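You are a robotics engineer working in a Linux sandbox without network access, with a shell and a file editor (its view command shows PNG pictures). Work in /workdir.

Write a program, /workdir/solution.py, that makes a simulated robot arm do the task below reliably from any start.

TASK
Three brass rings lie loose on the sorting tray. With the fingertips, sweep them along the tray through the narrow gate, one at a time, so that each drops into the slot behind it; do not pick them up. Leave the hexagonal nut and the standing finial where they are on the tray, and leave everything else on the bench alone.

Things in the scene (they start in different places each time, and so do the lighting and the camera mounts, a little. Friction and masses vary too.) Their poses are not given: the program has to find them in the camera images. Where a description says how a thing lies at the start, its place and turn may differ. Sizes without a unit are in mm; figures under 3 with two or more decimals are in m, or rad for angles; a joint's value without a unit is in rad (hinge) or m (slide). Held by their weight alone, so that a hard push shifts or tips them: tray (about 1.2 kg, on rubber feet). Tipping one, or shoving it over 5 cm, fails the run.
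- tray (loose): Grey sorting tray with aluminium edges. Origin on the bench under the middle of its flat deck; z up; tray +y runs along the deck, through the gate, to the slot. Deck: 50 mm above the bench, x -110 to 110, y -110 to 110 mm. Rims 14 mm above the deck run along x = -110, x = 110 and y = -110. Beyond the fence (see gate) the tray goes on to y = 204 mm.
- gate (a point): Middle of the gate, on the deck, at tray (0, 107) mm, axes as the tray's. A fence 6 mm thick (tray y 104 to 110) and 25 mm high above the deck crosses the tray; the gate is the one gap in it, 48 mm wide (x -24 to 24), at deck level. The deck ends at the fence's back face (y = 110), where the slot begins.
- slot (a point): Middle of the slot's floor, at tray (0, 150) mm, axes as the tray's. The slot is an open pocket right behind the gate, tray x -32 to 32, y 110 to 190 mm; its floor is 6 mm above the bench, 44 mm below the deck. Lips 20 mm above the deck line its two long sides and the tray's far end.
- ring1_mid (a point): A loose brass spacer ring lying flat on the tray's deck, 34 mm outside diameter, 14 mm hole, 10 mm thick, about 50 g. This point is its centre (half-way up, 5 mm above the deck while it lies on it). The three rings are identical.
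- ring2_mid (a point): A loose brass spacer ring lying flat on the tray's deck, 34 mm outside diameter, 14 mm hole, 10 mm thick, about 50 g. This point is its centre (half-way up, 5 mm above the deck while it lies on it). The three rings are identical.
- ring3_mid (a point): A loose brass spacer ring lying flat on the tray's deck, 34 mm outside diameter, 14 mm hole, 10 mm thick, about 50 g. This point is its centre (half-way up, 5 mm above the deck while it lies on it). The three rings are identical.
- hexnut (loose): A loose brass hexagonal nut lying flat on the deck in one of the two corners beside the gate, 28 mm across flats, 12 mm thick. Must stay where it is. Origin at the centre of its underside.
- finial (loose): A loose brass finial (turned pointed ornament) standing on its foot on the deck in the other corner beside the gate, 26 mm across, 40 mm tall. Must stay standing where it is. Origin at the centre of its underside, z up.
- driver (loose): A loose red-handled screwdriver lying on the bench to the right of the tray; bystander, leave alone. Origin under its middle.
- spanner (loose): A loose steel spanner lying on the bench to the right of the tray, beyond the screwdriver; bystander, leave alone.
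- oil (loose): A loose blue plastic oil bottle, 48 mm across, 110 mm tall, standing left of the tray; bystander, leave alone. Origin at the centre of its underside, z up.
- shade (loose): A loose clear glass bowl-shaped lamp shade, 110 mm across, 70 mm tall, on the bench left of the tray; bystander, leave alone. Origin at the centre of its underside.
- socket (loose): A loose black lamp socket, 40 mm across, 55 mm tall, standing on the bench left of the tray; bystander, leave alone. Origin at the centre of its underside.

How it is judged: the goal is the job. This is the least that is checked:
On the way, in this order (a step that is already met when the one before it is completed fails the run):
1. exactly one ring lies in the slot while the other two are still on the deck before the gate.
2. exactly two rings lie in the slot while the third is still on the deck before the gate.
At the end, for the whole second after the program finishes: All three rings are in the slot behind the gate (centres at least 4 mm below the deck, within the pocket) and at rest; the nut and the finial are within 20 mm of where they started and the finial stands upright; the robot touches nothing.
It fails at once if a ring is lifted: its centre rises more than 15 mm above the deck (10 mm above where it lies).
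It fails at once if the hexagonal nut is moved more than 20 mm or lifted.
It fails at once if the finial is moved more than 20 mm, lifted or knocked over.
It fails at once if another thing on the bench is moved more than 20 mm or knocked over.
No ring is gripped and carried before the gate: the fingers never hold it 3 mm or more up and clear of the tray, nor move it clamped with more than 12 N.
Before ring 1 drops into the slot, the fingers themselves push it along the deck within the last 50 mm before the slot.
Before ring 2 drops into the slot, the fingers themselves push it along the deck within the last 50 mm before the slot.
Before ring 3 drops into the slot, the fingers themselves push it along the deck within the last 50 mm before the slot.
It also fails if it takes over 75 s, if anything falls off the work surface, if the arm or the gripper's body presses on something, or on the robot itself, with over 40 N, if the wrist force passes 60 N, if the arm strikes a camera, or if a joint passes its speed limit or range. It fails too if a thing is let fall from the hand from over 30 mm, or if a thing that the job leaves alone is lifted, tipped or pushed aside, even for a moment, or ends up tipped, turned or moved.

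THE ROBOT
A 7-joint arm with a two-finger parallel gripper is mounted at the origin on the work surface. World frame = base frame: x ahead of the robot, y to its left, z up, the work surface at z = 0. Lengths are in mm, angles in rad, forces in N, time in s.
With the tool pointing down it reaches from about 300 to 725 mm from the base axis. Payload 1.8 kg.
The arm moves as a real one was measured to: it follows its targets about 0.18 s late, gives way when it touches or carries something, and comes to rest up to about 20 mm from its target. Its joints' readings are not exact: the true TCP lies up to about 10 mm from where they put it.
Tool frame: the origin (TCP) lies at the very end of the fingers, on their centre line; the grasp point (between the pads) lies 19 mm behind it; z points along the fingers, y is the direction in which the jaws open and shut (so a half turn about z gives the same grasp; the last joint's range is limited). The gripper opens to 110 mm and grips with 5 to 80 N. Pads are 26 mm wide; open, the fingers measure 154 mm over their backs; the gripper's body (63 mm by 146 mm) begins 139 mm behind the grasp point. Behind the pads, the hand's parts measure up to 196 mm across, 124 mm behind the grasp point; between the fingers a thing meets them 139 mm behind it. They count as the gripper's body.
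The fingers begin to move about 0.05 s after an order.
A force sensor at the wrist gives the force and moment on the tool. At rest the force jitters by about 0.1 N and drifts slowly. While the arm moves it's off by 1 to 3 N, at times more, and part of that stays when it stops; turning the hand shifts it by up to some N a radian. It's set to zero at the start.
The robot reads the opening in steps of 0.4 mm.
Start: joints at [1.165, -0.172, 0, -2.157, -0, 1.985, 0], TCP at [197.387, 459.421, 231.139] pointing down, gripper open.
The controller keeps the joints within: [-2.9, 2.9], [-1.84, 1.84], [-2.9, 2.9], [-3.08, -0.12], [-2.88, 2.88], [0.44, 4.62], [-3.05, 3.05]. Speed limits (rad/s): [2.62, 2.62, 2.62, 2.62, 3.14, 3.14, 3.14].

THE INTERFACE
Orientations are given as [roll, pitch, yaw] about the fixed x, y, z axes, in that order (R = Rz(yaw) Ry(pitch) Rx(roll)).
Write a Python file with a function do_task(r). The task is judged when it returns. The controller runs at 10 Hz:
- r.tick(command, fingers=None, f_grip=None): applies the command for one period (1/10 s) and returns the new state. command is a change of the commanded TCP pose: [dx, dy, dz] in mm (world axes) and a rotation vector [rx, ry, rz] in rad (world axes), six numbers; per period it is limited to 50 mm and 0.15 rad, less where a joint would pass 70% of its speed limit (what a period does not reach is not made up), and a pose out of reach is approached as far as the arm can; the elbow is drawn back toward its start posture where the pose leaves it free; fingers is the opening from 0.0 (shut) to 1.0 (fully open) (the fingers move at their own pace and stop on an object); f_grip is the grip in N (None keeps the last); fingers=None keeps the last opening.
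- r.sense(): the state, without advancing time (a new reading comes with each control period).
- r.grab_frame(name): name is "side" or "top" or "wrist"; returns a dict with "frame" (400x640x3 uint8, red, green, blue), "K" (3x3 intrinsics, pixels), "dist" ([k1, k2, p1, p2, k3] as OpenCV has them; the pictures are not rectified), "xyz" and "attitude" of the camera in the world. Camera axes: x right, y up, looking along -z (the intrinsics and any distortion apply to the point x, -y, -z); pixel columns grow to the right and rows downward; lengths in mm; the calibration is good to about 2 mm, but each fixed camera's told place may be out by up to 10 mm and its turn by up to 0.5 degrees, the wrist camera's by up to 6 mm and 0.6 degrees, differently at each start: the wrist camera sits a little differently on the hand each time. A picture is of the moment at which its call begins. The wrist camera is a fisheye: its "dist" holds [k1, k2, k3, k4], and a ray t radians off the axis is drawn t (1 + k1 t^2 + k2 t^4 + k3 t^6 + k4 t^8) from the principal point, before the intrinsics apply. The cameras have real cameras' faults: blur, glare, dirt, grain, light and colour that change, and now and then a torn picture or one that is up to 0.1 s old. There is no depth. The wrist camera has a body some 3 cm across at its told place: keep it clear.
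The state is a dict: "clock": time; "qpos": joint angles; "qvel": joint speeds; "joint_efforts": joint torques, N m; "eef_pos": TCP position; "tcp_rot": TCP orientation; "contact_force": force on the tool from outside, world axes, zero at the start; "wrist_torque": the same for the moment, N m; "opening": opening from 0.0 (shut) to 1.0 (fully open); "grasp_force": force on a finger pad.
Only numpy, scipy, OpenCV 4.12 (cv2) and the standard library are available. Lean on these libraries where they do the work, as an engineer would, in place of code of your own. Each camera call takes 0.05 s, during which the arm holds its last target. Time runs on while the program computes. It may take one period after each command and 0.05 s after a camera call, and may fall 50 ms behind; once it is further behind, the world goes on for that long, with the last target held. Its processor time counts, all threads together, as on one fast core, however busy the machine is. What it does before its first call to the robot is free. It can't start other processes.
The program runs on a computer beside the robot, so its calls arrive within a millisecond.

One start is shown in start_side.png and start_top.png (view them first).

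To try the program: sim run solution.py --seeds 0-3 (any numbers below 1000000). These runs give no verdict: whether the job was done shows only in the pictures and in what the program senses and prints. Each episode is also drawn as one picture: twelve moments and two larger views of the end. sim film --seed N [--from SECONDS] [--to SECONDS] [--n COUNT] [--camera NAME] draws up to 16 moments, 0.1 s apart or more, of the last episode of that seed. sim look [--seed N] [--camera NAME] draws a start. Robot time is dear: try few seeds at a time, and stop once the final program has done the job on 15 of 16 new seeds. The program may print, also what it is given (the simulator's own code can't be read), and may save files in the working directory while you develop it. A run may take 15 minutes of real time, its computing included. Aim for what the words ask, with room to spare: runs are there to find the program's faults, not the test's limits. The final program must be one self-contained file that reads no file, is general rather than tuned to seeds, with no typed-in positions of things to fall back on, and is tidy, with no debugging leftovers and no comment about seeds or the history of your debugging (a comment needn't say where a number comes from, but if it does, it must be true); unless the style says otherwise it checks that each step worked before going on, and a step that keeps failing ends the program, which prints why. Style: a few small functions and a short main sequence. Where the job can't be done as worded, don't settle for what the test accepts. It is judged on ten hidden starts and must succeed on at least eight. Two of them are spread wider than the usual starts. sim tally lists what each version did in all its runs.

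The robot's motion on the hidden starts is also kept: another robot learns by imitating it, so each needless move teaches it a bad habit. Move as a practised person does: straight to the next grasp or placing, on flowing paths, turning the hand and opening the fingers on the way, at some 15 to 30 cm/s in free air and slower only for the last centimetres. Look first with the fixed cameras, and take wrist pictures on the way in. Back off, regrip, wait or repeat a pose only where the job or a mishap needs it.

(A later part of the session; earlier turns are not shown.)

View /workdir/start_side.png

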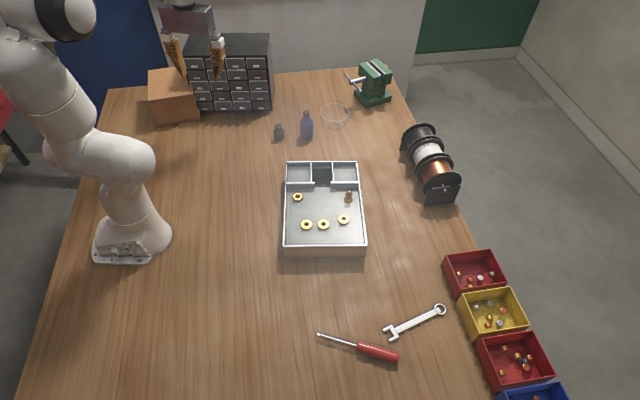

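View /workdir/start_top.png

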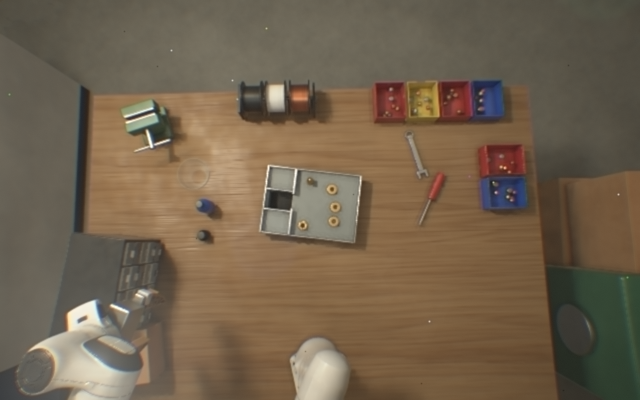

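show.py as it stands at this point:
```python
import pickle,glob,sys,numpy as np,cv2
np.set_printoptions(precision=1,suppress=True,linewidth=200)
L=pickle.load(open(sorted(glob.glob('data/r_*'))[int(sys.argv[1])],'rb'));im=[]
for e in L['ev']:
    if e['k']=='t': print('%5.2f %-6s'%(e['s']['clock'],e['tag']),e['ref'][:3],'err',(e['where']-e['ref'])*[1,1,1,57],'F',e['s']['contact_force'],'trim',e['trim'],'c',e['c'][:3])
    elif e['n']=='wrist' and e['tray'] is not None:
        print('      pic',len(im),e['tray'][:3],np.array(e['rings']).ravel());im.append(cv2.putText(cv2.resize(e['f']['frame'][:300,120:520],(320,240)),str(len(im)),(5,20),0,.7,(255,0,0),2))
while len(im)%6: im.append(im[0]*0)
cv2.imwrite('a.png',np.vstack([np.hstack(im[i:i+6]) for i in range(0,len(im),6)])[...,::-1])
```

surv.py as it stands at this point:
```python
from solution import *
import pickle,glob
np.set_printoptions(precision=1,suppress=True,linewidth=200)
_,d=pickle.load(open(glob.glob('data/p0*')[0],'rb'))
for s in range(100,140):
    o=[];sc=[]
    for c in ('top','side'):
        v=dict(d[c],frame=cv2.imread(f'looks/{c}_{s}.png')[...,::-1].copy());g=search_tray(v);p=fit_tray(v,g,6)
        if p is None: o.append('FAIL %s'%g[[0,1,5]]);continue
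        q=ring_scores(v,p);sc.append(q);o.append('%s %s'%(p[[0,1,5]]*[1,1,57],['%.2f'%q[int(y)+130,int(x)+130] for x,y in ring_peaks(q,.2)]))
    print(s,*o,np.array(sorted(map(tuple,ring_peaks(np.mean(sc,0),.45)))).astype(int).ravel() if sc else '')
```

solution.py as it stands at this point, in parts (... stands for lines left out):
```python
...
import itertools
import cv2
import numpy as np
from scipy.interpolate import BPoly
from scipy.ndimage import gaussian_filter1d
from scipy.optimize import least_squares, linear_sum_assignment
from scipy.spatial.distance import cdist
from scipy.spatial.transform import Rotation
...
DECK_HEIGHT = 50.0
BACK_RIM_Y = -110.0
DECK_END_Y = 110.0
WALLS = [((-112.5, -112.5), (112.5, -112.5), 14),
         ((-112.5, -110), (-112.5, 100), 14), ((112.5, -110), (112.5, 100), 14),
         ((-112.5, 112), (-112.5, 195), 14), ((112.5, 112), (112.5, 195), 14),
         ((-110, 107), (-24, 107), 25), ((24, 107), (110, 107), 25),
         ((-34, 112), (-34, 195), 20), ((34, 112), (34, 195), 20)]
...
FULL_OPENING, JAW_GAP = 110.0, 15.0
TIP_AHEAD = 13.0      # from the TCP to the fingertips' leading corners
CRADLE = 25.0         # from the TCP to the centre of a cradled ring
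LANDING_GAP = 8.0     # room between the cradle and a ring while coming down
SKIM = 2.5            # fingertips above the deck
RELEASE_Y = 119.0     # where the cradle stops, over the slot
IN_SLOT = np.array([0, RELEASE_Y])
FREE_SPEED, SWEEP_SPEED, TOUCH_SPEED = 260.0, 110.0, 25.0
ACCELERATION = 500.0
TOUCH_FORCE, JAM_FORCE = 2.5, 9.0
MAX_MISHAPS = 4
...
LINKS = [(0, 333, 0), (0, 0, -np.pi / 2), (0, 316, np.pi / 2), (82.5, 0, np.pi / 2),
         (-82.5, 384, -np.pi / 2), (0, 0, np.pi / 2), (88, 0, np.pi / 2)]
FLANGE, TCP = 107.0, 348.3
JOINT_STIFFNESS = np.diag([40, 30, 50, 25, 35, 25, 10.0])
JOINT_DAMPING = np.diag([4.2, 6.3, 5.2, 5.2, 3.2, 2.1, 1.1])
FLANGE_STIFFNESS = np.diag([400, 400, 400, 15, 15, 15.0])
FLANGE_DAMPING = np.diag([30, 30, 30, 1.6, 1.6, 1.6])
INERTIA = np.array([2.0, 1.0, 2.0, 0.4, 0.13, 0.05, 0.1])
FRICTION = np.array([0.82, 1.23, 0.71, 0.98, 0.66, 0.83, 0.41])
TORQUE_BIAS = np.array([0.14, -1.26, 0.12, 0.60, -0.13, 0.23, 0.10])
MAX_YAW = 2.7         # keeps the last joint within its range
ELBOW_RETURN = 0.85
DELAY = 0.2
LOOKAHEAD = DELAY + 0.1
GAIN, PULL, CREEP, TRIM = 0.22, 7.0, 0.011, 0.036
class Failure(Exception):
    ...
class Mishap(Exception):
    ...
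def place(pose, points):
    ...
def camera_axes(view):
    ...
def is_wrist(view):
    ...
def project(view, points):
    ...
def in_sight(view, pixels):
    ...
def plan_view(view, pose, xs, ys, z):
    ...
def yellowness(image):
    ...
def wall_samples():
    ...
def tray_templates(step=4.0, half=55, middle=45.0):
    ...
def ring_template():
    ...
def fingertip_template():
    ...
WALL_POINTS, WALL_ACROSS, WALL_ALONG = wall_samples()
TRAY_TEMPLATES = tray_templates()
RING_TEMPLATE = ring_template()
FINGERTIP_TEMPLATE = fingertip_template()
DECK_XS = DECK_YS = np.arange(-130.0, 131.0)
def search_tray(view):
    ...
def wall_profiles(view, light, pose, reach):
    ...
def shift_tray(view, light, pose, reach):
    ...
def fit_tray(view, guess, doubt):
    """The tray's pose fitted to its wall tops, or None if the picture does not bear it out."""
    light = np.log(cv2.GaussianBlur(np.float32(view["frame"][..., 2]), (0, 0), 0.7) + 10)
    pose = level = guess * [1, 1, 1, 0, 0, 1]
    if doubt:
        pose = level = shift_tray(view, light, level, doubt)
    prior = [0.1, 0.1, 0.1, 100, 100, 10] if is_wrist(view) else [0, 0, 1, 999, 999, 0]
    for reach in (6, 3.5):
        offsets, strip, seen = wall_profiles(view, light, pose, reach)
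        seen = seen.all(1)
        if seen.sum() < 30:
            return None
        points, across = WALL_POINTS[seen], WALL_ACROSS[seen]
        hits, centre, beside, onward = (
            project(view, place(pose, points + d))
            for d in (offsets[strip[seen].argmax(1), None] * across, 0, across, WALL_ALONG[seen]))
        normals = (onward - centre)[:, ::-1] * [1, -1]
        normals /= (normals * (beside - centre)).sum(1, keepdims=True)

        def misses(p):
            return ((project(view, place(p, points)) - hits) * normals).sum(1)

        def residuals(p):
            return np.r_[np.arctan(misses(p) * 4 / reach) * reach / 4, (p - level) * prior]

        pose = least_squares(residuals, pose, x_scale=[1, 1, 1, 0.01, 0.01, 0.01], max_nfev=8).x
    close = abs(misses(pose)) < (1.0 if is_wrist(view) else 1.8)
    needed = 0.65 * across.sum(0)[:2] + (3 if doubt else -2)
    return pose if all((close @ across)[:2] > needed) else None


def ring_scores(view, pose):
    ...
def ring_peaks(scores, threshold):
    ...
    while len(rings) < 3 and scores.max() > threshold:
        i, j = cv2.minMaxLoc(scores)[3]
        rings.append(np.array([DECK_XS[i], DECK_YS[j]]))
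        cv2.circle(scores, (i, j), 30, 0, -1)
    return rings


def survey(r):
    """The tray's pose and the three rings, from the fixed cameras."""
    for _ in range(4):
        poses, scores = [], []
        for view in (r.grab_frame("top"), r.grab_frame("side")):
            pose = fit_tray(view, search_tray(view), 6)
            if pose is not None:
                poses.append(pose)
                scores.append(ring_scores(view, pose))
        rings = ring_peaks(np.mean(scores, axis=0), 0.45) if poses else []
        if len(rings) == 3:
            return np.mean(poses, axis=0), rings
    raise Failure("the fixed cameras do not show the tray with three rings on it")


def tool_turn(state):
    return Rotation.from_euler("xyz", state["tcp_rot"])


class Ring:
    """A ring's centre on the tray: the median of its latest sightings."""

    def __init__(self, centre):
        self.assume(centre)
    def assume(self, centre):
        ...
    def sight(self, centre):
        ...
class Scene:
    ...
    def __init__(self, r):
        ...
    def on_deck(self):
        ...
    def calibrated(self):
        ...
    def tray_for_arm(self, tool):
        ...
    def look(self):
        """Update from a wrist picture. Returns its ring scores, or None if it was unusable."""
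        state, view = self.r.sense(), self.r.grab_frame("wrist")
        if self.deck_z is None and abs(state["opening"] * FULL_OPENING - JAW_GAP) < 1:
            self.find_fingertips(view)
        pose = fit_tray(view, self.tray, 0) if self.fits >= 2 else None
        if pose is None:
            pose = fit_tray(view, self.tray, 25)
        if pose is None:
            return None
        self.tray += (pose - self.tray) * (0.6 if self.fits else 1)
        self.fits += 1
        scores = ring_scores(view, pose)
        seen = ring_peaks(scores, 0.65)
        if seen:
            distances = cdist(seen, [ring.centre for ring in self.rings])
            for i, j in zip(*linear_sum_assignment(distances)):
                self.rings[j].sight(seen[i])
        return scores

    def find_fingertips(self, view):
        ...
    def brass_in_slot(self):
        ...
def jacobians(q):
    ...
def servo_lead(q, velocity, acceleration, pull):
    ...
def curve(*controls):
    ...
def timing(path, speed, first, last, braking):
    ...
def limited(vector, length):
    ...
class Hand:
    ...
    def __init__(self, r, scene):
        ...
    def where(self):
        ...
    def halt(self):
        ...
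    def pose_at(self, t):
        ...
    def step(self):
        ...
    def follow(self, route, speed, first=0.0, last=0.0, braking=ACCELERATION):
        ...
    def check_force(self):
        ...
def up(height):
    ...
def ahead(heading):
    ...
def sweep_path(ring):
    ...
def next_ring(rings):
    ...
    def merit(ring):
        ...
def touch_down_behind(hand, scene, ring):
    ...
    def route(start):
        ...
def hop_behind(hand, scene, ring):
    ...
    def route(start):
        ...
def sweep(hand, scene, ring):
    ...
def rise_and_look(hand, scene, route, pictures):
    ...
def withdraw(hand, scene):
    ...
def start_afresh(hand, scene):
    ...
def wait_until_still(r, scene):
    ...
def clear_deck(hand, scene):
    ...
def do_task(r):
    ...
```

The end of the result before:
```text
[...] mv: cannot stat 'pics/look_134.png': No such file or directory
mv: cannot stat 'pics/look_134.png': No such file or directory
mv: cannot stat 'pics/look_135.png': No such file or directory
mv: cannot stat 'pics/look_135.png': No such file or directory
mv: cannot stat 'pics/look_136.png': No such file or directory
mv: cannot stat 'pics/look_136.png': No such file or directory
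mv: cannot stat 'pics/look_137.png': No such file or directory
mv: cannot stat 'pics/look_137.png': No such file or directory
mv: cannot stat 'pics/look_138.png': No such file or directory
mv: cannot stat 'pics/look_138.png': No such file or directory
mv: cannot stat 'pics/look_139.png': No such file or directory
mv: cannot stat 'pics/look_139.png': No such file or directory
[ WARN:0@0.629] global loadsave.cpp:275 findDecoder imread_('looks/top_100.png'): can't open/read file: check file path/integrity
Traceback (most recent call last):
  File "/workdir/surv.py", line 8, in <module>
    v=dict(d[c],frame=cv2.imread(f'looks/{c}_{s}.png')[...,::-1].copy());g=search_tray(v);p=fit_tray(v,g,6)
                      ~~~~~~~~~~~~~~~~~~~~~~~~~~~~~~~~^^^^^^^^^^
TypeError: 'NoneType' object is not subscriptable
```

```bash
cd /workdir; ls pics | grep look | sed 's/[^0-9]//g' | sort -n | tr '\n' ' '; i=25; for s in $(seq 100 139); do for c in top side; do cp pics/look_$i.png looks/${c}_$s.png; i=$((i+1)); done; done; python3 surv.py
```

```text
1 2 3 4 5 6 7 8 9 10 11 12 13 14 15 16 17 18 19 20 21 22 23 24 25 26 27 28 29 30 31 32 33 34 35 36 37 38 39 40 41 42 43 44 45 46 47 48 49 50 51 52 53 54 55 56 57 58 59 60 61 62 63 64 65 66 67 68 69 70 71 72 73 74 75 76 77 78 79 80 81 82 83 84 85 86 87 88 89 90 91 92 93 94 95 96 97 98 99 100 101 102 103 104 100 FAIL [ 479.1 -180.9    0.1] FAIL [ 467.1 -212.9    0.1] 
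101 [ 528.3 -125.4   -6.8] ['0.66', '0.65', '0.64'] [ 487.5 -100.9   -6.5] ['0.85', '0.83', '0.83'] [-61 -25  -8 -37  53 -21]
102 FAIL [565.7 107.4  -0.1] FAIL [594.6  92.   -0.2] 
103 [507.3  56.2  16.8] ['0.61', '0.61', '0.60'] FAIL [488.4  20.7   0.3] [-46 -45   6 -39  55 -15]
104 [578.4 -49.1 -18.1] ['0.63', '0.62', '0.62'] [561.9 -69.7 -16.5] ['0.79', '0.78', '0.78'] [-57 -21   3 -23  60 -17]
105 [644.3 -44.2  -0.7] ['0.60', '0.60', '0.59'] FAIL [644. -25.   0.] [-60 -40  -1 -43  44 -39]
106 FAIL [584. -57.   0.] FAIL [568. -33.   0.] 
107 FAIL [537.4  72.    0.2] FAIL [526.3  43.4   0.1] 
108 [487.3  52.5  -9. ] ['0.65', '0.64', '0.64'] FAIL [493.7  51.4  -0.1] [-60 -46  -1 -31  52 -44]
109 [658.6 -12.9 -15. ] ['0.65', '0.65', '0.63'] [658.8 -24.2 -14.2] ['0.79', '0.78', '0.77'] [-46 -28   7 -36  62 -38]
110 [481.3 -78.9  12.3] ['0.54', '0.54', '0.54'] [483.4 -44.5  14.4] ['0.79', '0.79', '0.78'] [-46 -23   3 -46  62 -30]
111 FAIL [ 534.3 -176.6    0.1] [ 539.8 -180.8    8.5] ['0.81', '0.81', '0.80'] [-49 -44  -5 -46  46 -33]
112 [547.8 -10.4 -23.2] ['0.63', '0.62', '0.62'] FAIL [520.6   1.7  -0.3] [-66 -32  -6 -28  61 -21]
113 FAIL [598.3  27.4   0.1] FAIL [586.3  23.4   0.1] 
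114 FAIL [ 554.3 -152.6    0.1] [ 551.2 -153.3    8.3] ['0.78', '0.72', '0.70'] [-54 -26   6 -51  53 -45]
115 [ 603.5 -128.4   12. ] ['0.62', '0.60', '0.59'] FAIL [ 565.4 -128.     0.2] [-60 -13  -6 -36  62 -12]
116 [535.2 -42.4  21.6] ['0.58', '0.56', '0.53'] FAIL [520.4 -55.3   0.3] [-54 -28  -3 -36  65 -16]
117 [479.6  32.9 -20.8] ['0.66', '0.66', '0.66'] FAIL [509.7  38.9  -0.4] [-62 -13  -9 -26  49 -32]
118 [524.9 -70.9  -5.5] ['0.56', '0.56', '0.55'] FAIL [509.7 -60.6  -0.1] [-46 -44  -2 -40  59 -42]
119 [508.9  27.7   0.3] ['0.63', '0.62', '0.61'] FAIL [512.  19.   0.] [-64 -21   1 -30  46 -29]
120 FAIL [ 566.3 -120.6    0.1] [ 573.9 -110.9    8.6] ['0.78', '0.78', '0.76'] [-53 -28  10 -29  52 -40]
121 FAIL [523.1  15.1   0.1] [523.3   5.2   5.2] ['0.77', '0.75', '0.72'] [-54 -21  -7 -53  63 -32]
122 FAIL [ 518.6 -120.    -0.2] FAIL [ 502.6 -120.    -0.2] 
123 FAIL [571.6  -3.3  -0.3] [573.6  -1.5 -15.3] ['0.76', '0.76', '0.76'] [-61 -19   6 -20  61 -40]
124 [644.   16.1  11.2] ['0.62', '0.61', '0.59'] FAIL [621.4  20.    0.2] [-53 -13  -2 -39  63 -38]
125 [529.4  66.4 -13.7] ['0.55', '0.54', '0.54'] FAIL [519.6  84.7  -0.3] [-60 -22  -3 -52  49 -22]
126 FAIL [ 606.6 -120.    -0.2] FAIL [ 586.6 -124.    -0.2] 
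127 FAIL [516.4 -43.3   0.3] FAIL [511.4 -74.3   0.3] 
128 FAIL [556.9  15.1  -0.1] FAIL [541.7  15.4  -0.1] 
129 FAIL [ 519.4 -166.3    0.3] FAIL [ 508.4 -139.3    0.3] 
130 FAIL [465.7 -16.6  -0.1] FAIL [480.9 -52.9  -0.1] 
131 [566.8   0.3   3. ] ['0.64', '0.63', '0.63'] [535.6   1.5   4.2] ['0.77', '0.76', '0.76'] [-53 -30  -6 -32  58 -35]
132 [455.8  44.6  18.2] ['0.61', '0.60', '0.59'] [490.   64.2  17.5] ['0.70', '0.68', '0.67'] [-50 -31   7 -47  47 -16]
133 FAIL [539.1  -8.9   0.1] [568.6  -0.8   1.2] ['0.70', '0.69', '0.69'] [-53 -42   1 -34  49 -28]
134 FAIL [614.6 116.   -0.2] [623.8 107.5 -10.7] ['0.73', '0.72', '0.72'] [-45 -14  -5 -41  59 -15]
135 FAIL [526.3  46.9   0.4] FAIL [518.3  22.9   0.4] 
136 [ 582.7 -169.6   -6.1] ['0.65', '0.60', '0.59'] FAIL [ 561.7 -160.6   -0.1] [-47 -28  -7 -23  48 -29]
137 FAIL [ 527.6 -123.3   -0.3] FAIL [ 512.6 -102.3   -0.3] 
138 FAIL [593.4 -28.    0.2] FAIL [602.3 -48.6   0.1] 
139 FAIL [552.6 -66.3  -0.3] FAIL [556.6 -70.3  -0.3]
```

```bash
cd /workdir; python3 - <<'E'
s=open('solution.py').read()
a=s.index("def survey");b=s.index("def tool_turn")
s=s[:a]+'''def survey(r):
    """The tray's pose and the three rings, from the fixed cameras that show them."""
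    for _ in range(5):
        found = []
        for view in (r.grab_frame("top"), r.grab_frame("side")):
            rough = search_tray(view)
            fitted = fit_tray(view, rough, 6)
            pose = rough if fitted is None else fitted
            scores = np.nan_to_num(ring_scores(view, pose))
            if len(ring_peaks(scores, 0.45)) == 3:
                found.append((pose, scores))
        if found:
            pose, scores = max(found, key=lambda item: item[1].max())
            agreeing = [p for p, _ in found if np.linalg.norm(p[:2] - pose[:2]) < 50]
            return np.mean(agreeing, axis=0), ring_peaks(scores, 0.45)
    raise Failure("the fixed cameras do not show the tray with three rings on it")


'''+s[b:]
s=s.replace("self.tray, 25)","self.tray, 30)").replace("else [0, 0, 1, 999, 999, 0]","else [0, 0, 0.2, 300, 300, 0]")
open('solution.py','w').write(s)
E
cat > surv2.py <<'E'
from solution import *
import pickle,glob
np.set_printoptions(precision=1,suppress=True,linewidth=200)
for fn in sorted(glob.glob('data/r_*')):
    L=pickle.load(open(fn,'rb'));o=[];fin=[e for e in L['ev'] if e['k']=='f'][-1]['tray']
    for e in L['ev'][:4]:
        if e['k']=='f' and e['n']!='wrist':
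            v=e['f'];g=search_tray(v);p=fit_tray(v,g,6)
            if p is None:o.append('FAIL');p=g
            q=ring_scores(v,p);o.append('%s %s %s'%(v['xyz'],(p-fin)[[0,1,2,5]]*[1,1,1,57],['%.2f'%q[int(y)+130,int(x)+130] for x,y in ring_peaks(q,.2)]))
    print(*o)
_,d=pickle.load(open(glob.glob('data/p0*')[0],'rb'))
for s in range(100,140):
    o=[]
    for c in ('top','side'):
        v=dict(d[c],frame=cv2.imread(f'looks/{c}_{s}.png')[...,::-1].copy());g=search_tray(v);p=fit_tray(v,g,6)
        if p is None: o.append('rough');p=g
        q=ring_scores(v,p);P=ring_peaks(q,.2);o.append('%s %s %s'%(p[[0,1,5]]*[1,1,57],['%.2f'%q[int(y)+130,int(x)+130] for x,y in P][-1:],np.array(sorted(map(tuple,P))).astype(int).ravel()))
    print(s,*o)
E
python3 surv2.py
```

```text
[ 402.1  -10.1 1267.2] [-1.5  7.3 -4.7  0.6] ['0.61', '0.54', '0.51'] [ 377.  -728.7  929.9] [-12.5  10.5 -11.    0.8] ['0.71', '0.71', '0.69']
[ 407.2    0.5 1295. ] [-7.5 -4.8  0.7  1.3] ['0.65', '0.65', '0.64'] [ 356.5 -701.   932.5] [ -2.8   4.  -15.9   1. ] ['0.73', '0.73', '0.72'] [ 407.2    0.5 1295. ] [-7.4 -4.8  0.6  1.2] ['0.65', '0.65', '0.65']
[ 394.6   17.1 1294.9] [1.5 5.  1.6 1.2] ['0.67', '0.66', '0.63'] [ 374.1 -708.4  967.3] [ 1.2 11.5 -3.9  1.5] ['0.74', '0.74', '0.72']
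[ 379.7    2.  1285.1] [-11.   15.3  -8.8   1. ] ['0.66', '0.65', '0.64'] [ 376.7 -714.8  944.8] [ -2.7   0.7 -14.3   0.9] ['0.76', '0.75', '0.74']
[ 381.5  -11.7 1286.8] [-16.1   1.7  -1.8  -0.2] ['0.64', '0.64', '0.63'] [ 392.2 -743.3  959.4] [-11.5   1.7  -4.8   1. ] ['0.77', '0.76', '0.75']
[ 394.6   17.1 1294.9] [2.9 9.6 2.5 1.5] ['0.67', '0.66', '0.63'] [ 374.1 -708.4  967.3] [ 2.6 16.2 -3.   1.9] ['0.74', '0.74', '0.72']
[ 413.6    7.3 1284.3] [-5.4 -2.7 -2.   1.4] ['0.66', '0.56', '0.54'] [ 390.5 -729.2  971.3] [ -7.6  -3.5 -13.3   1.5] ['0.77', '0.73', '0.72']
[ 391.7   12.6 1275.6] [-7.1  0.  -7.9  1.3] ['0.70', '0.70', '0.69'] [ 357.5 -718.5  952.5] [-8.2  2.6  0.   1.7] ['0.75', '0.74', '0.74']
[ 417.1  -12.4 1280.9] [-12.   -2.   -9.4   1.5] ['0.63', '0.62', '0.60'] [ 375.6 -724.4  946.3] [ -4.1  11.5 -10.4   1.1] ['0.81', '0.79', '0.76']
100 [ 481.9 -184.1    3.8] ['0.64'] [-53 -40  -4 -47  54 -44] [ 467.  -204.2    3.6] ['0.77'] [-53 -42  -3 -49  55 -45]
101 [ 527.7 -124.2   -6.6] ['0.64'] [-61 -24  -8 -36  52 -21] [ 487.5 -101.9   -6.5] ['0.83'] [-61 -25  -8 -37  53 -21]
102 rough [565.7 107.4  -8. ] ['0.62'] [-52 -32   8 -45  57 -30] rough [594.6  92.  -11.9] ['0.75'] [-55 -40   5 -51  55 -33]
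103 [507.4  56.4  16.7] ['0.60'] [-45 -46   6 -40  55 -15] [492.9  41.6  16.4] ['0.75'] [-47 -45   5 -38  55 -14]
104 [578.4 -49.1 -18. ] ['0.62'] [-57 -20   2 -22  59 -17] [562.1 -68.9 -16.5] ['0.78'] [-57 -22   3 -23  60 -18]
105 rough [648. -45.   0.] ['0.59'] [-65 -39  -6 -42  40 -39] [652.3  -6.    0.7] ['0.60'] [-58 -43   0 -46  46 -43]
106 [587.7 -57.3  -0.2] ['0.60'] [-47 -43  -6 -51  62 -43] [569.2 -26.1  -0.2] ['0.64'] [-45 -46  -3 -53  65 -43]
107 [539.5  72.2  10.4] ['0.62'] [-54 -45  -6 -24  46 -44] [530.2  53.8   7.6] ['0.77'] [-54 -45  -6 -24  46 -44]
108 [487.1  52.4  -9.1] ['0.64'] [-60 -46  -1 -31  52 -44] [496.9  62.4  -8. ] ['0.74'] [-59 -46  -1 -32  53 -45]
109 [659.3 -13.2 -15. ] ['0.64'] [-47 -28   7 -35  62 -38] [659.2 -22.4 -14.2] ['0.77'] [-45 -28   8 -36  63 -38]
110 [481.8 -79.5  12.3] ['0.54'] [-46 -20   4 -43  63 -27] [483.6 -37.5  14.1] ['0.77'] [-46 -24   4 -47  64 -31]
111 [ 536.9 -179.     7.5] ['0.60'] [-44 -40  -2 -42  48 -29] [ 540.8 -178.     8.5] ['0.80'] [-49 -43  -5 -45  47 -33]
112 [548.8 -10.9 -23.3] ['0.62'] [-66 -32  -6 -28  62 -21] [521.   14.5 -21.9] ['0.75'] [-63 -31  -4 -28  64 -21]
113 [602.6  27.2   8.8] ['0.63'] [-57 -19   2 -42  46 -45] [593.5  39.2   9.2] ['0.74'] [-57 -19   2 -44  48 -47]
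114 [ 553.5 -153.5    7.8] ['0.62'] [-53 -24   7 -48  54 -41] [ 551.6 -151.2    8.2] ['0.70'] [-54 -26   6 -51  54 -45]
115 [ 602.7 -128.1   11.9] ['0.59'] [-60 -13  -6 -35  62 -12] [ 570.  -117.8   13.1] ['0.77'] [-58 -15  -6 -37  65 -11]
116 [534.7 -42.2  21.6] ['0.53'] [-53 -28  -3 -36  64 -16] [526.9 -51.7  18.1] ['0.74'] [-55 -28  -4 -36  64 -15]
117 [479.9  32.8 -20.8] ['0.66'] [-62 -13  -9 -26  49 -32] [508.3  54.9 -22.1] ['0.74'] [-62 -14  -7 -27  52 -33]
118 [525.4 -71.1  -5.4] ['0.55'] [-46 -45  -3 -40  59 -43] [511.7 -55.3  -8.6] ['0.75'] [-46 -47  -1 -42  62 -45]
119 [508.7  27.7   0.3] ['0.61'] [-64 -21   1 -30  46 -29] [516.6  35.9   1.3] ['0.76'] [-64 -23  -1 -30  45 -29]
120 [ 568.4 -122.7    7.2] ['0.61'] [-53 -26  10 -29  50 -39] [ 574.2 -110.     8.6] ['0.76'] [-53 -28  10 -29  52 -40]
121 [524.9  12.7   3.9] ['0.63'] [-54 -20  -7 -52  63 -33] [523.9   8.1   5.1] ['0.72'] [-54 -20  -7 -53  63 -32]
122 [ 517.  -122.8  -13.8] ['0.64'] [-53 -16  -2 -34  60 -33] [504.4 -97.9 -13.4] ['0.75'] [-54 -17  -3 -36  60 -35]
123 [577.4  -5.4 -15. ] ['0.54'] [-63 -20   4 -21  58 -42] [574.2   1.5 -15.4] ['0.76'] [-61 -19   6 -20  61 -40]
124 [644.   16.   11.2] ['0.59'] [-53 -13  -2 -39  63 -38] [625.5  38.9  10.7] ['0.78'] [-52 -14  -1 -41  65 -38]
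125 [529.9  66.9 -13.7] ['0.54'] [-60 -23  -2 -52  49 -22] rough [519.6  84.7 -15.9] ['0.67'] [-61 -22  -2 -50  50 -19]
126 [ 608.8 -121.6  -11. ] ['0.59'] [-60 -36  -5 -19  59 -30] [ 590.6 -111.   -11.9] ['0.80'] [-57 -38  -3 -20  63 -31]
127 [516.7 -42.6  17.6] ['0.58'] [-58 -26  -7 -49  61 -31] [517.8 -51.7  20.7] ['0.80'] [-59 -27  -5 -51  64 -33]
128 [559.7  16.5  -4.6] ['0.66'] [-62 -26   1 -37  62 -22] [548.2  26.7  -7.2] ['0.73'] [-63 -27   1 -38  62 -23]
129 [ 519.6 -170.9   18.7] ['0.52'] [-47 -18  12 -40  48 -24] [ 516.8 -117.9   17.9] ['0.74'] [-49 -20   9 -42  47 -25]
130 [473.2 -19.6  -5.7] ['0.63'] [-49 -33   5 -53  59 -42] rough [480.9 -52.9  -4. ] ['0.62'] [-46 -41   6 -62  58 -49]
131 [567.7   0.4   3. ] ['0.63'] [-52 -30  -5 -32  58 -35] [536.    4.    4.1] ['0.76'] [-54 -31  -6 -33  58 -35]
132 [456.3  45.   18.2] ['0.59'] [-49 -29   9 -44  47 -16] [489.5  62.6  17.5] ['0.67'] [-51 -32   6 -48  46 -17]
133 [545.1 -11.4   3.7] ['0.63'] [-54 -41   1 -33  47 -27] [568.9  -0.1   1.3] ['0.69'] [-53 -42   1 -35  49 -28]
134 [614.1 117.4 -11.8] ['0.54'] [-46 -15  -5 -41  58 -16] rough [622.6 108.  -11.9] ['0.72'] [-44 -16  -3 -42  61 -15]
135 [525.6  45.1  22.2] ['0.62'] [-60 -43   8 -34  46 -19] [520.9  33.8  23.1] ['0.65'] [-61 -45   7 -35  48 -17]
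136 [ 582.6 -169.7   -6.1] ['0.59'] [-47 -28  -7 -23  48 -29] [ 572.9 -144.9   -6.5] ['0.75'] [-47 -30  -6 -24  48 -30]
137 [ 528.5 -125.8  -17.9] ['0.63'] [-58 -42   5 -38  59 -24] rough [ 512.6 -102.3  -19.9] ['0.81'] [-57 -42   6 -38  61 -25]
138 [593.2 -31.1  11.2] ['0.64'] [-60 -33   1 -35  57 -43] rough [602.3 -48.6   8. ] ['0.62'] [-63 -37  -4 -40  50 -48]
139 [554.7 -64.8 -21.5] ['0.55'] [-48 -45   3 -27  41 -15] [563.1 -52.4 -18.8] ['0.71'] [-47 -46   7 -27  47 -13]
```

```bash
cd /workdir; python3 - <<'E'
s=open('solution.py').read()
s=s.replace("""            agreeing = [p for p, _ in found if np.linalg.norm(p[:2] - pose[:2]) < 50]
            return np.mean(agreeing, axis=0), ring_peaks(scores, 0.45)""","""            x, y, *_, yaw = np.mean([p for p, _ in found if np.hypot(*(p - pose)[:2]) < 50], axis=0)
            return np.array([x, y, DECK_HEIGHT, 0, 0, yaw]), ring_peaks(scores, 0.45)""")
open('solution.py','w').write(s)
E
cat > fault.py <<'E'

_sw=sweep;_sp=sweep_path;_n=[0]
def sweep(hand,scene,ring):
    global sweep_path
    _n[0]+=1
    if _n[0]==3: sweep_path=lambda r:_sp(r)[:-24]
    if _n[0]==1: sweep_path=lambda r:(lambda p:p+np.outer(np.linspace(0,12,len(p)).clip(0,1),[-17,0,0,0]))(_sp(r))
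    try: _sw(hand,scene,ring)
    finally: sweep_path=_sp
E
cat solution.py fault.py wrap.py > dev.py; sim run dev.py --seeds 7; sim tally | tail -2; python3 show.py -1 | grep -A1 pic | grep -v '^--' | cut -c1-100 | awk 'NR%2{a=$0;next}{print substr($0,1,36),a}'
```

View /workdir/a.png

```text
seed 7: stopped at 4.10 s: the program stopped with an error, or used up its computing time (4.1 s, 0.05 s of it while the program computed)
  peaks (forces smoothed over 0.04 s; joint_speed as a share of its limit): {'wrist_N': 6.1, 'joint_speed': 0.3}
  printed:
    Traceback (most recent call last):
      File "/workdir/dev.py", line 662, in do_task
        try: _do(_R(r))
             ~~~^^^^^^^
      File "/workdir/dev.py", line 619, in do_task
        clear_deck(hand, scene)
        ~~~~~~~~~~^^^^^^^^^^^^^
      File "/workdir/dev.py", line 646, in g
        return f(*a)
      File "/workdir/dev.py", line 609, in clear_deck
        sweep(hand, scene, ring)
        ~~~~~^^^^^^^^^^^^^^^^^^^
      File "/workdir/dev.py", line 646, in g
        return f(*a)
      File "/workdir/dev.py", line 633, in sweep
        _n[0]+=1
    TypeError: can only concatenate str (not "int") to str
    mount [ 1.2 -0.8  0. ] deck-vis -0.10578996333304502 tray [553.2 -12.1  53.9  -1.   -0.2  -6.4]
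    data/r_1799218600036.pkl
seed 7 drawn, picture: /workdir/pics/film_13_7.png
1 run
version 7, dev.py: 1 runs, on seeds 7; peak wrist force 6 N, highest fall 0 mm, largest shift of a thing to be left alone 0 mm
The program as it stands hasn't run.
 1.55 touch  [-228.9  237.6  161.6]        pic 0 [542.1  -3.6  50. ] [-60. -44.   9. -33.  58. -44.]
 1.80 touch  [-188.8  187.   154. ]        pic 1 [542.1  -3.6  50. ] [-60. -44.   9. -33.  58. -44.]
 2.05 touch  [-148.8  136.6  144.6]        pic 2 [548.8  -8.5  61. ] [-60. -44.   9. -33.  58. -44.]
 2.30 touch  [-109.2   86.6  132.6]        pic 3 [549.6  -9.2  60.8] [-60. -44.   9. -33.  58. -43.]
 2.55 touch  [-70.   37.2 116.6] err       pic 4 [550.9 -10.4  59.5] [-60. -44.   9. -33.  58. -43.]
 2.80 touch  [-32.3 -10.4  93.7] err       pic 5 [552.2 -11.5  58.1] [-60. -44.   9. -33.  58. -42.]
 3.05 touch  [ -0.4 -50.6  58.5] err       pic 6 [552.9 -12.7  56.5] [-60. -44.   9. -33.  59. -42.]
 3.30 touch  [ 10.7 -64.6  26.6] err       pic 7 [553.  -13.4  55.1] [-60. -44.   9. -33.  59. -42.]
```

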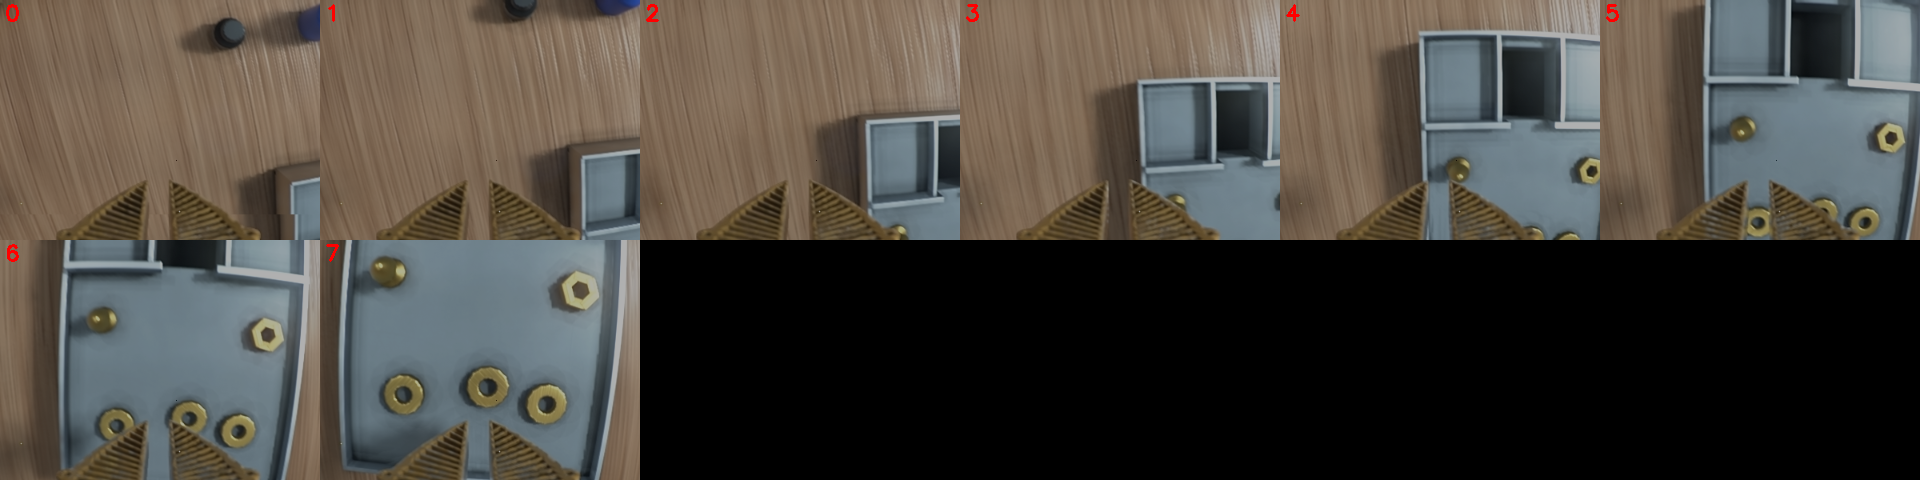

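```bash
cd /workdir; sed -i 's/_n\b/_cnt/g' fault.py; cat solution.py fault.py wrap.py > dev.py; sim run dev.py --seeds 7; sim tally | tail -2; python3 show.py -1 | grep -A1 pic | grep -v '^--' | cut -c1-100 | grep pic | head -70; wc -l solution.py
```

View /workdir/a.png

```text
seed 7: ran (20.61 s, 0.06 s of it while the program computed)
  peaks (forces smoothed over 0.04 s; joint_speed as a share of its limit): {'wrist_N': 10.85, 'joint_speed': 0.45}
  printed:
    Mishap: the ring slipped off the fingertips.
    The three rings are in the slot.
    mount [ 0.6 -0.8  0. ] deck-vis -1.898591286816007 tray [552.5  -5.8  55.7  -0.4  -0.7  -6.4]
    data/r_1799218673594.pkl
seed 7 drawn, picture: /workdir/pics/film_14_7.png
1 run
version 8, dev.py: 1 runs, on seeds 7; peak wrist force 11 N, highest fall 14 mm, largest shift of a thing to be left alone 12 mm
The program as it stands hasn't run.
      pic 0 [542.1  -3.6  50. ] [-60. -44.   9. -33.  58. -44.]
      pic 1 [555.  -13.7  60.7] [-60. -44.   9. -33.  58. -44.]
      pic 2 [550.7  -9.7  61.8] [-60. -44.   9. -33.  58. -43.]
      pic 3 [550.5  -9.7  60.8] [-60. -44.   9. -33.  58. -42.]
      pic 4 [551.3 -10.6  59.6] [-60. -44.   9. -33.  58. -42.]
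      pic 5 [552.4 -11.5  58. ] [-60. -44.   9. -33.  58. -42.]
      pic 6 [552.8 -12.9  56.6] [-60. -44.   9. -33.  59. -42.]
      pic 7 [553.  -13.7  55.1] [-60. -44.   9. -33.  59. -41.]
      pic 8 [553.3 -12.3  53.8] [-60.  -44.  -10.1 -20.6  58.  -41. ]
      pic 9 [552.8 -12.2  54.2] [-60.  -44.  -13.1  19.3  58.  -41. ]
      pic 10 [552.5 -10.4  54.7] [-60.  -44.  -16.7  56.1  58.  -41. ]
      pic 11 [551.9  -9.3  55.2] [-60.  -44.  -16.7  56.1  58.  -41. ]
      pic 12 [552.9 -11.9  54.6] [-60.  -42.  -16.7  56.1  58.  -43. ]
      pic 13 [553.5 -12.8  54.2] [-60. -42.  18.  25.  58. -43.]
      pic 14 [553.6 -13.1  53.8] [-59. -43.  18.  24.  58. -43.]
      pic 15 [553.8 -13.2  53.8] [-59. -43.  18.  24.  58. -43.]
      pic 16 [553.9 -13.3  53.9] [ 18.  24. -59. -43.  58. -43.]
      pic 17 [554.  -13.2  53.8] [ 18.  24. -59. -43.  58. -43.]
      pic 18 [554.  -12.3  53.6] [ 18.  24. -60. -43.  58. -44.]
      pic 19 [553.6 -11.6  53.5] [ 18.  24. -60. -44.  58. -44.]
      pic 20 [553.1 -10.6  53.7] [ 10.   46.8 -60.  -44.   58.  -44. ]
      pic 21 [552.2  -9.1  54.2] [  2.   83.7 -60.  -44.   58.  -44. ]
      pic 22 [551.6  -8.4  54.6] [  0. 119. -60. -44.  58. -44.]
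      pic 23 [551.   -8.2  55. ] [  0. 119. -60. -44.  58. -44.]
      pic 24 [551.1  -9.4  54.7] [  0. 119. -60. -44.  58. -44.]
      pic 25 [552.6  -7.   52.7] [  0. 119. -60. -44.  58. -44.]
      pic 26 [552.8  -9.1  52. ] [  0.  119.  -60.  -44.   45.9 -22.3]
      pic 27 [552.8  -9.1  52. ] [  0.  119.  -60.  -44.   28.5  12.2]
      pic 28 [552.7  -8.6  53.2] [  0.  119.  -60.  -45.   14.1  47.5]
      pic 29 [552.1  -8.2  54. ] [  0. 119. -60. -45.   0. 119.]
      pic 30 [551.7  -8.7  54.4] [  0. 119. -60. -45.   0. 119.]
      pic 31 [551.7  -8.7  54.4] [  0. 119. -60. -45.   0. 119.]
      pic 32 [552.  -12.   54.9] [  0.  119.  -49.9 -31.2   0.  119. ]
      pic 33 [553.  -11.3  55.4] [  0.  119.  -32.5   2.    0.  119. ]
      pic 34 [554.7  -9.4  55. ] [  3.   77.  -17.   38.3   0.  119. ]
      pic 35 [553.   -8.9  55.2] [  5.   77.   -8.9  68.1   0.  119. ]
      pic 36 [552.9  -7.8  55.2] [  5.  77.   0. 119.   0. 119.]
      pic 37 [551.9  -9.9  55.8] [  5.  77.   0. 119.   0. 119.]
      pic 38 [552.3  -7.9  54.9] [  0. 119.   0. 119.   0. 119.]
      pic 39 [552.4  -6.5  55.1] [  0. 119.   0. 119.   0. 119.]
      pic 40 [552.5  -5.8  55.7] [  0. 119.   0. 119.   0. 119.]
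      pic 41 [552.5  -5.8  55.7] [  0. 119.   0. 119.   0. 119.]
628 solution.py
```

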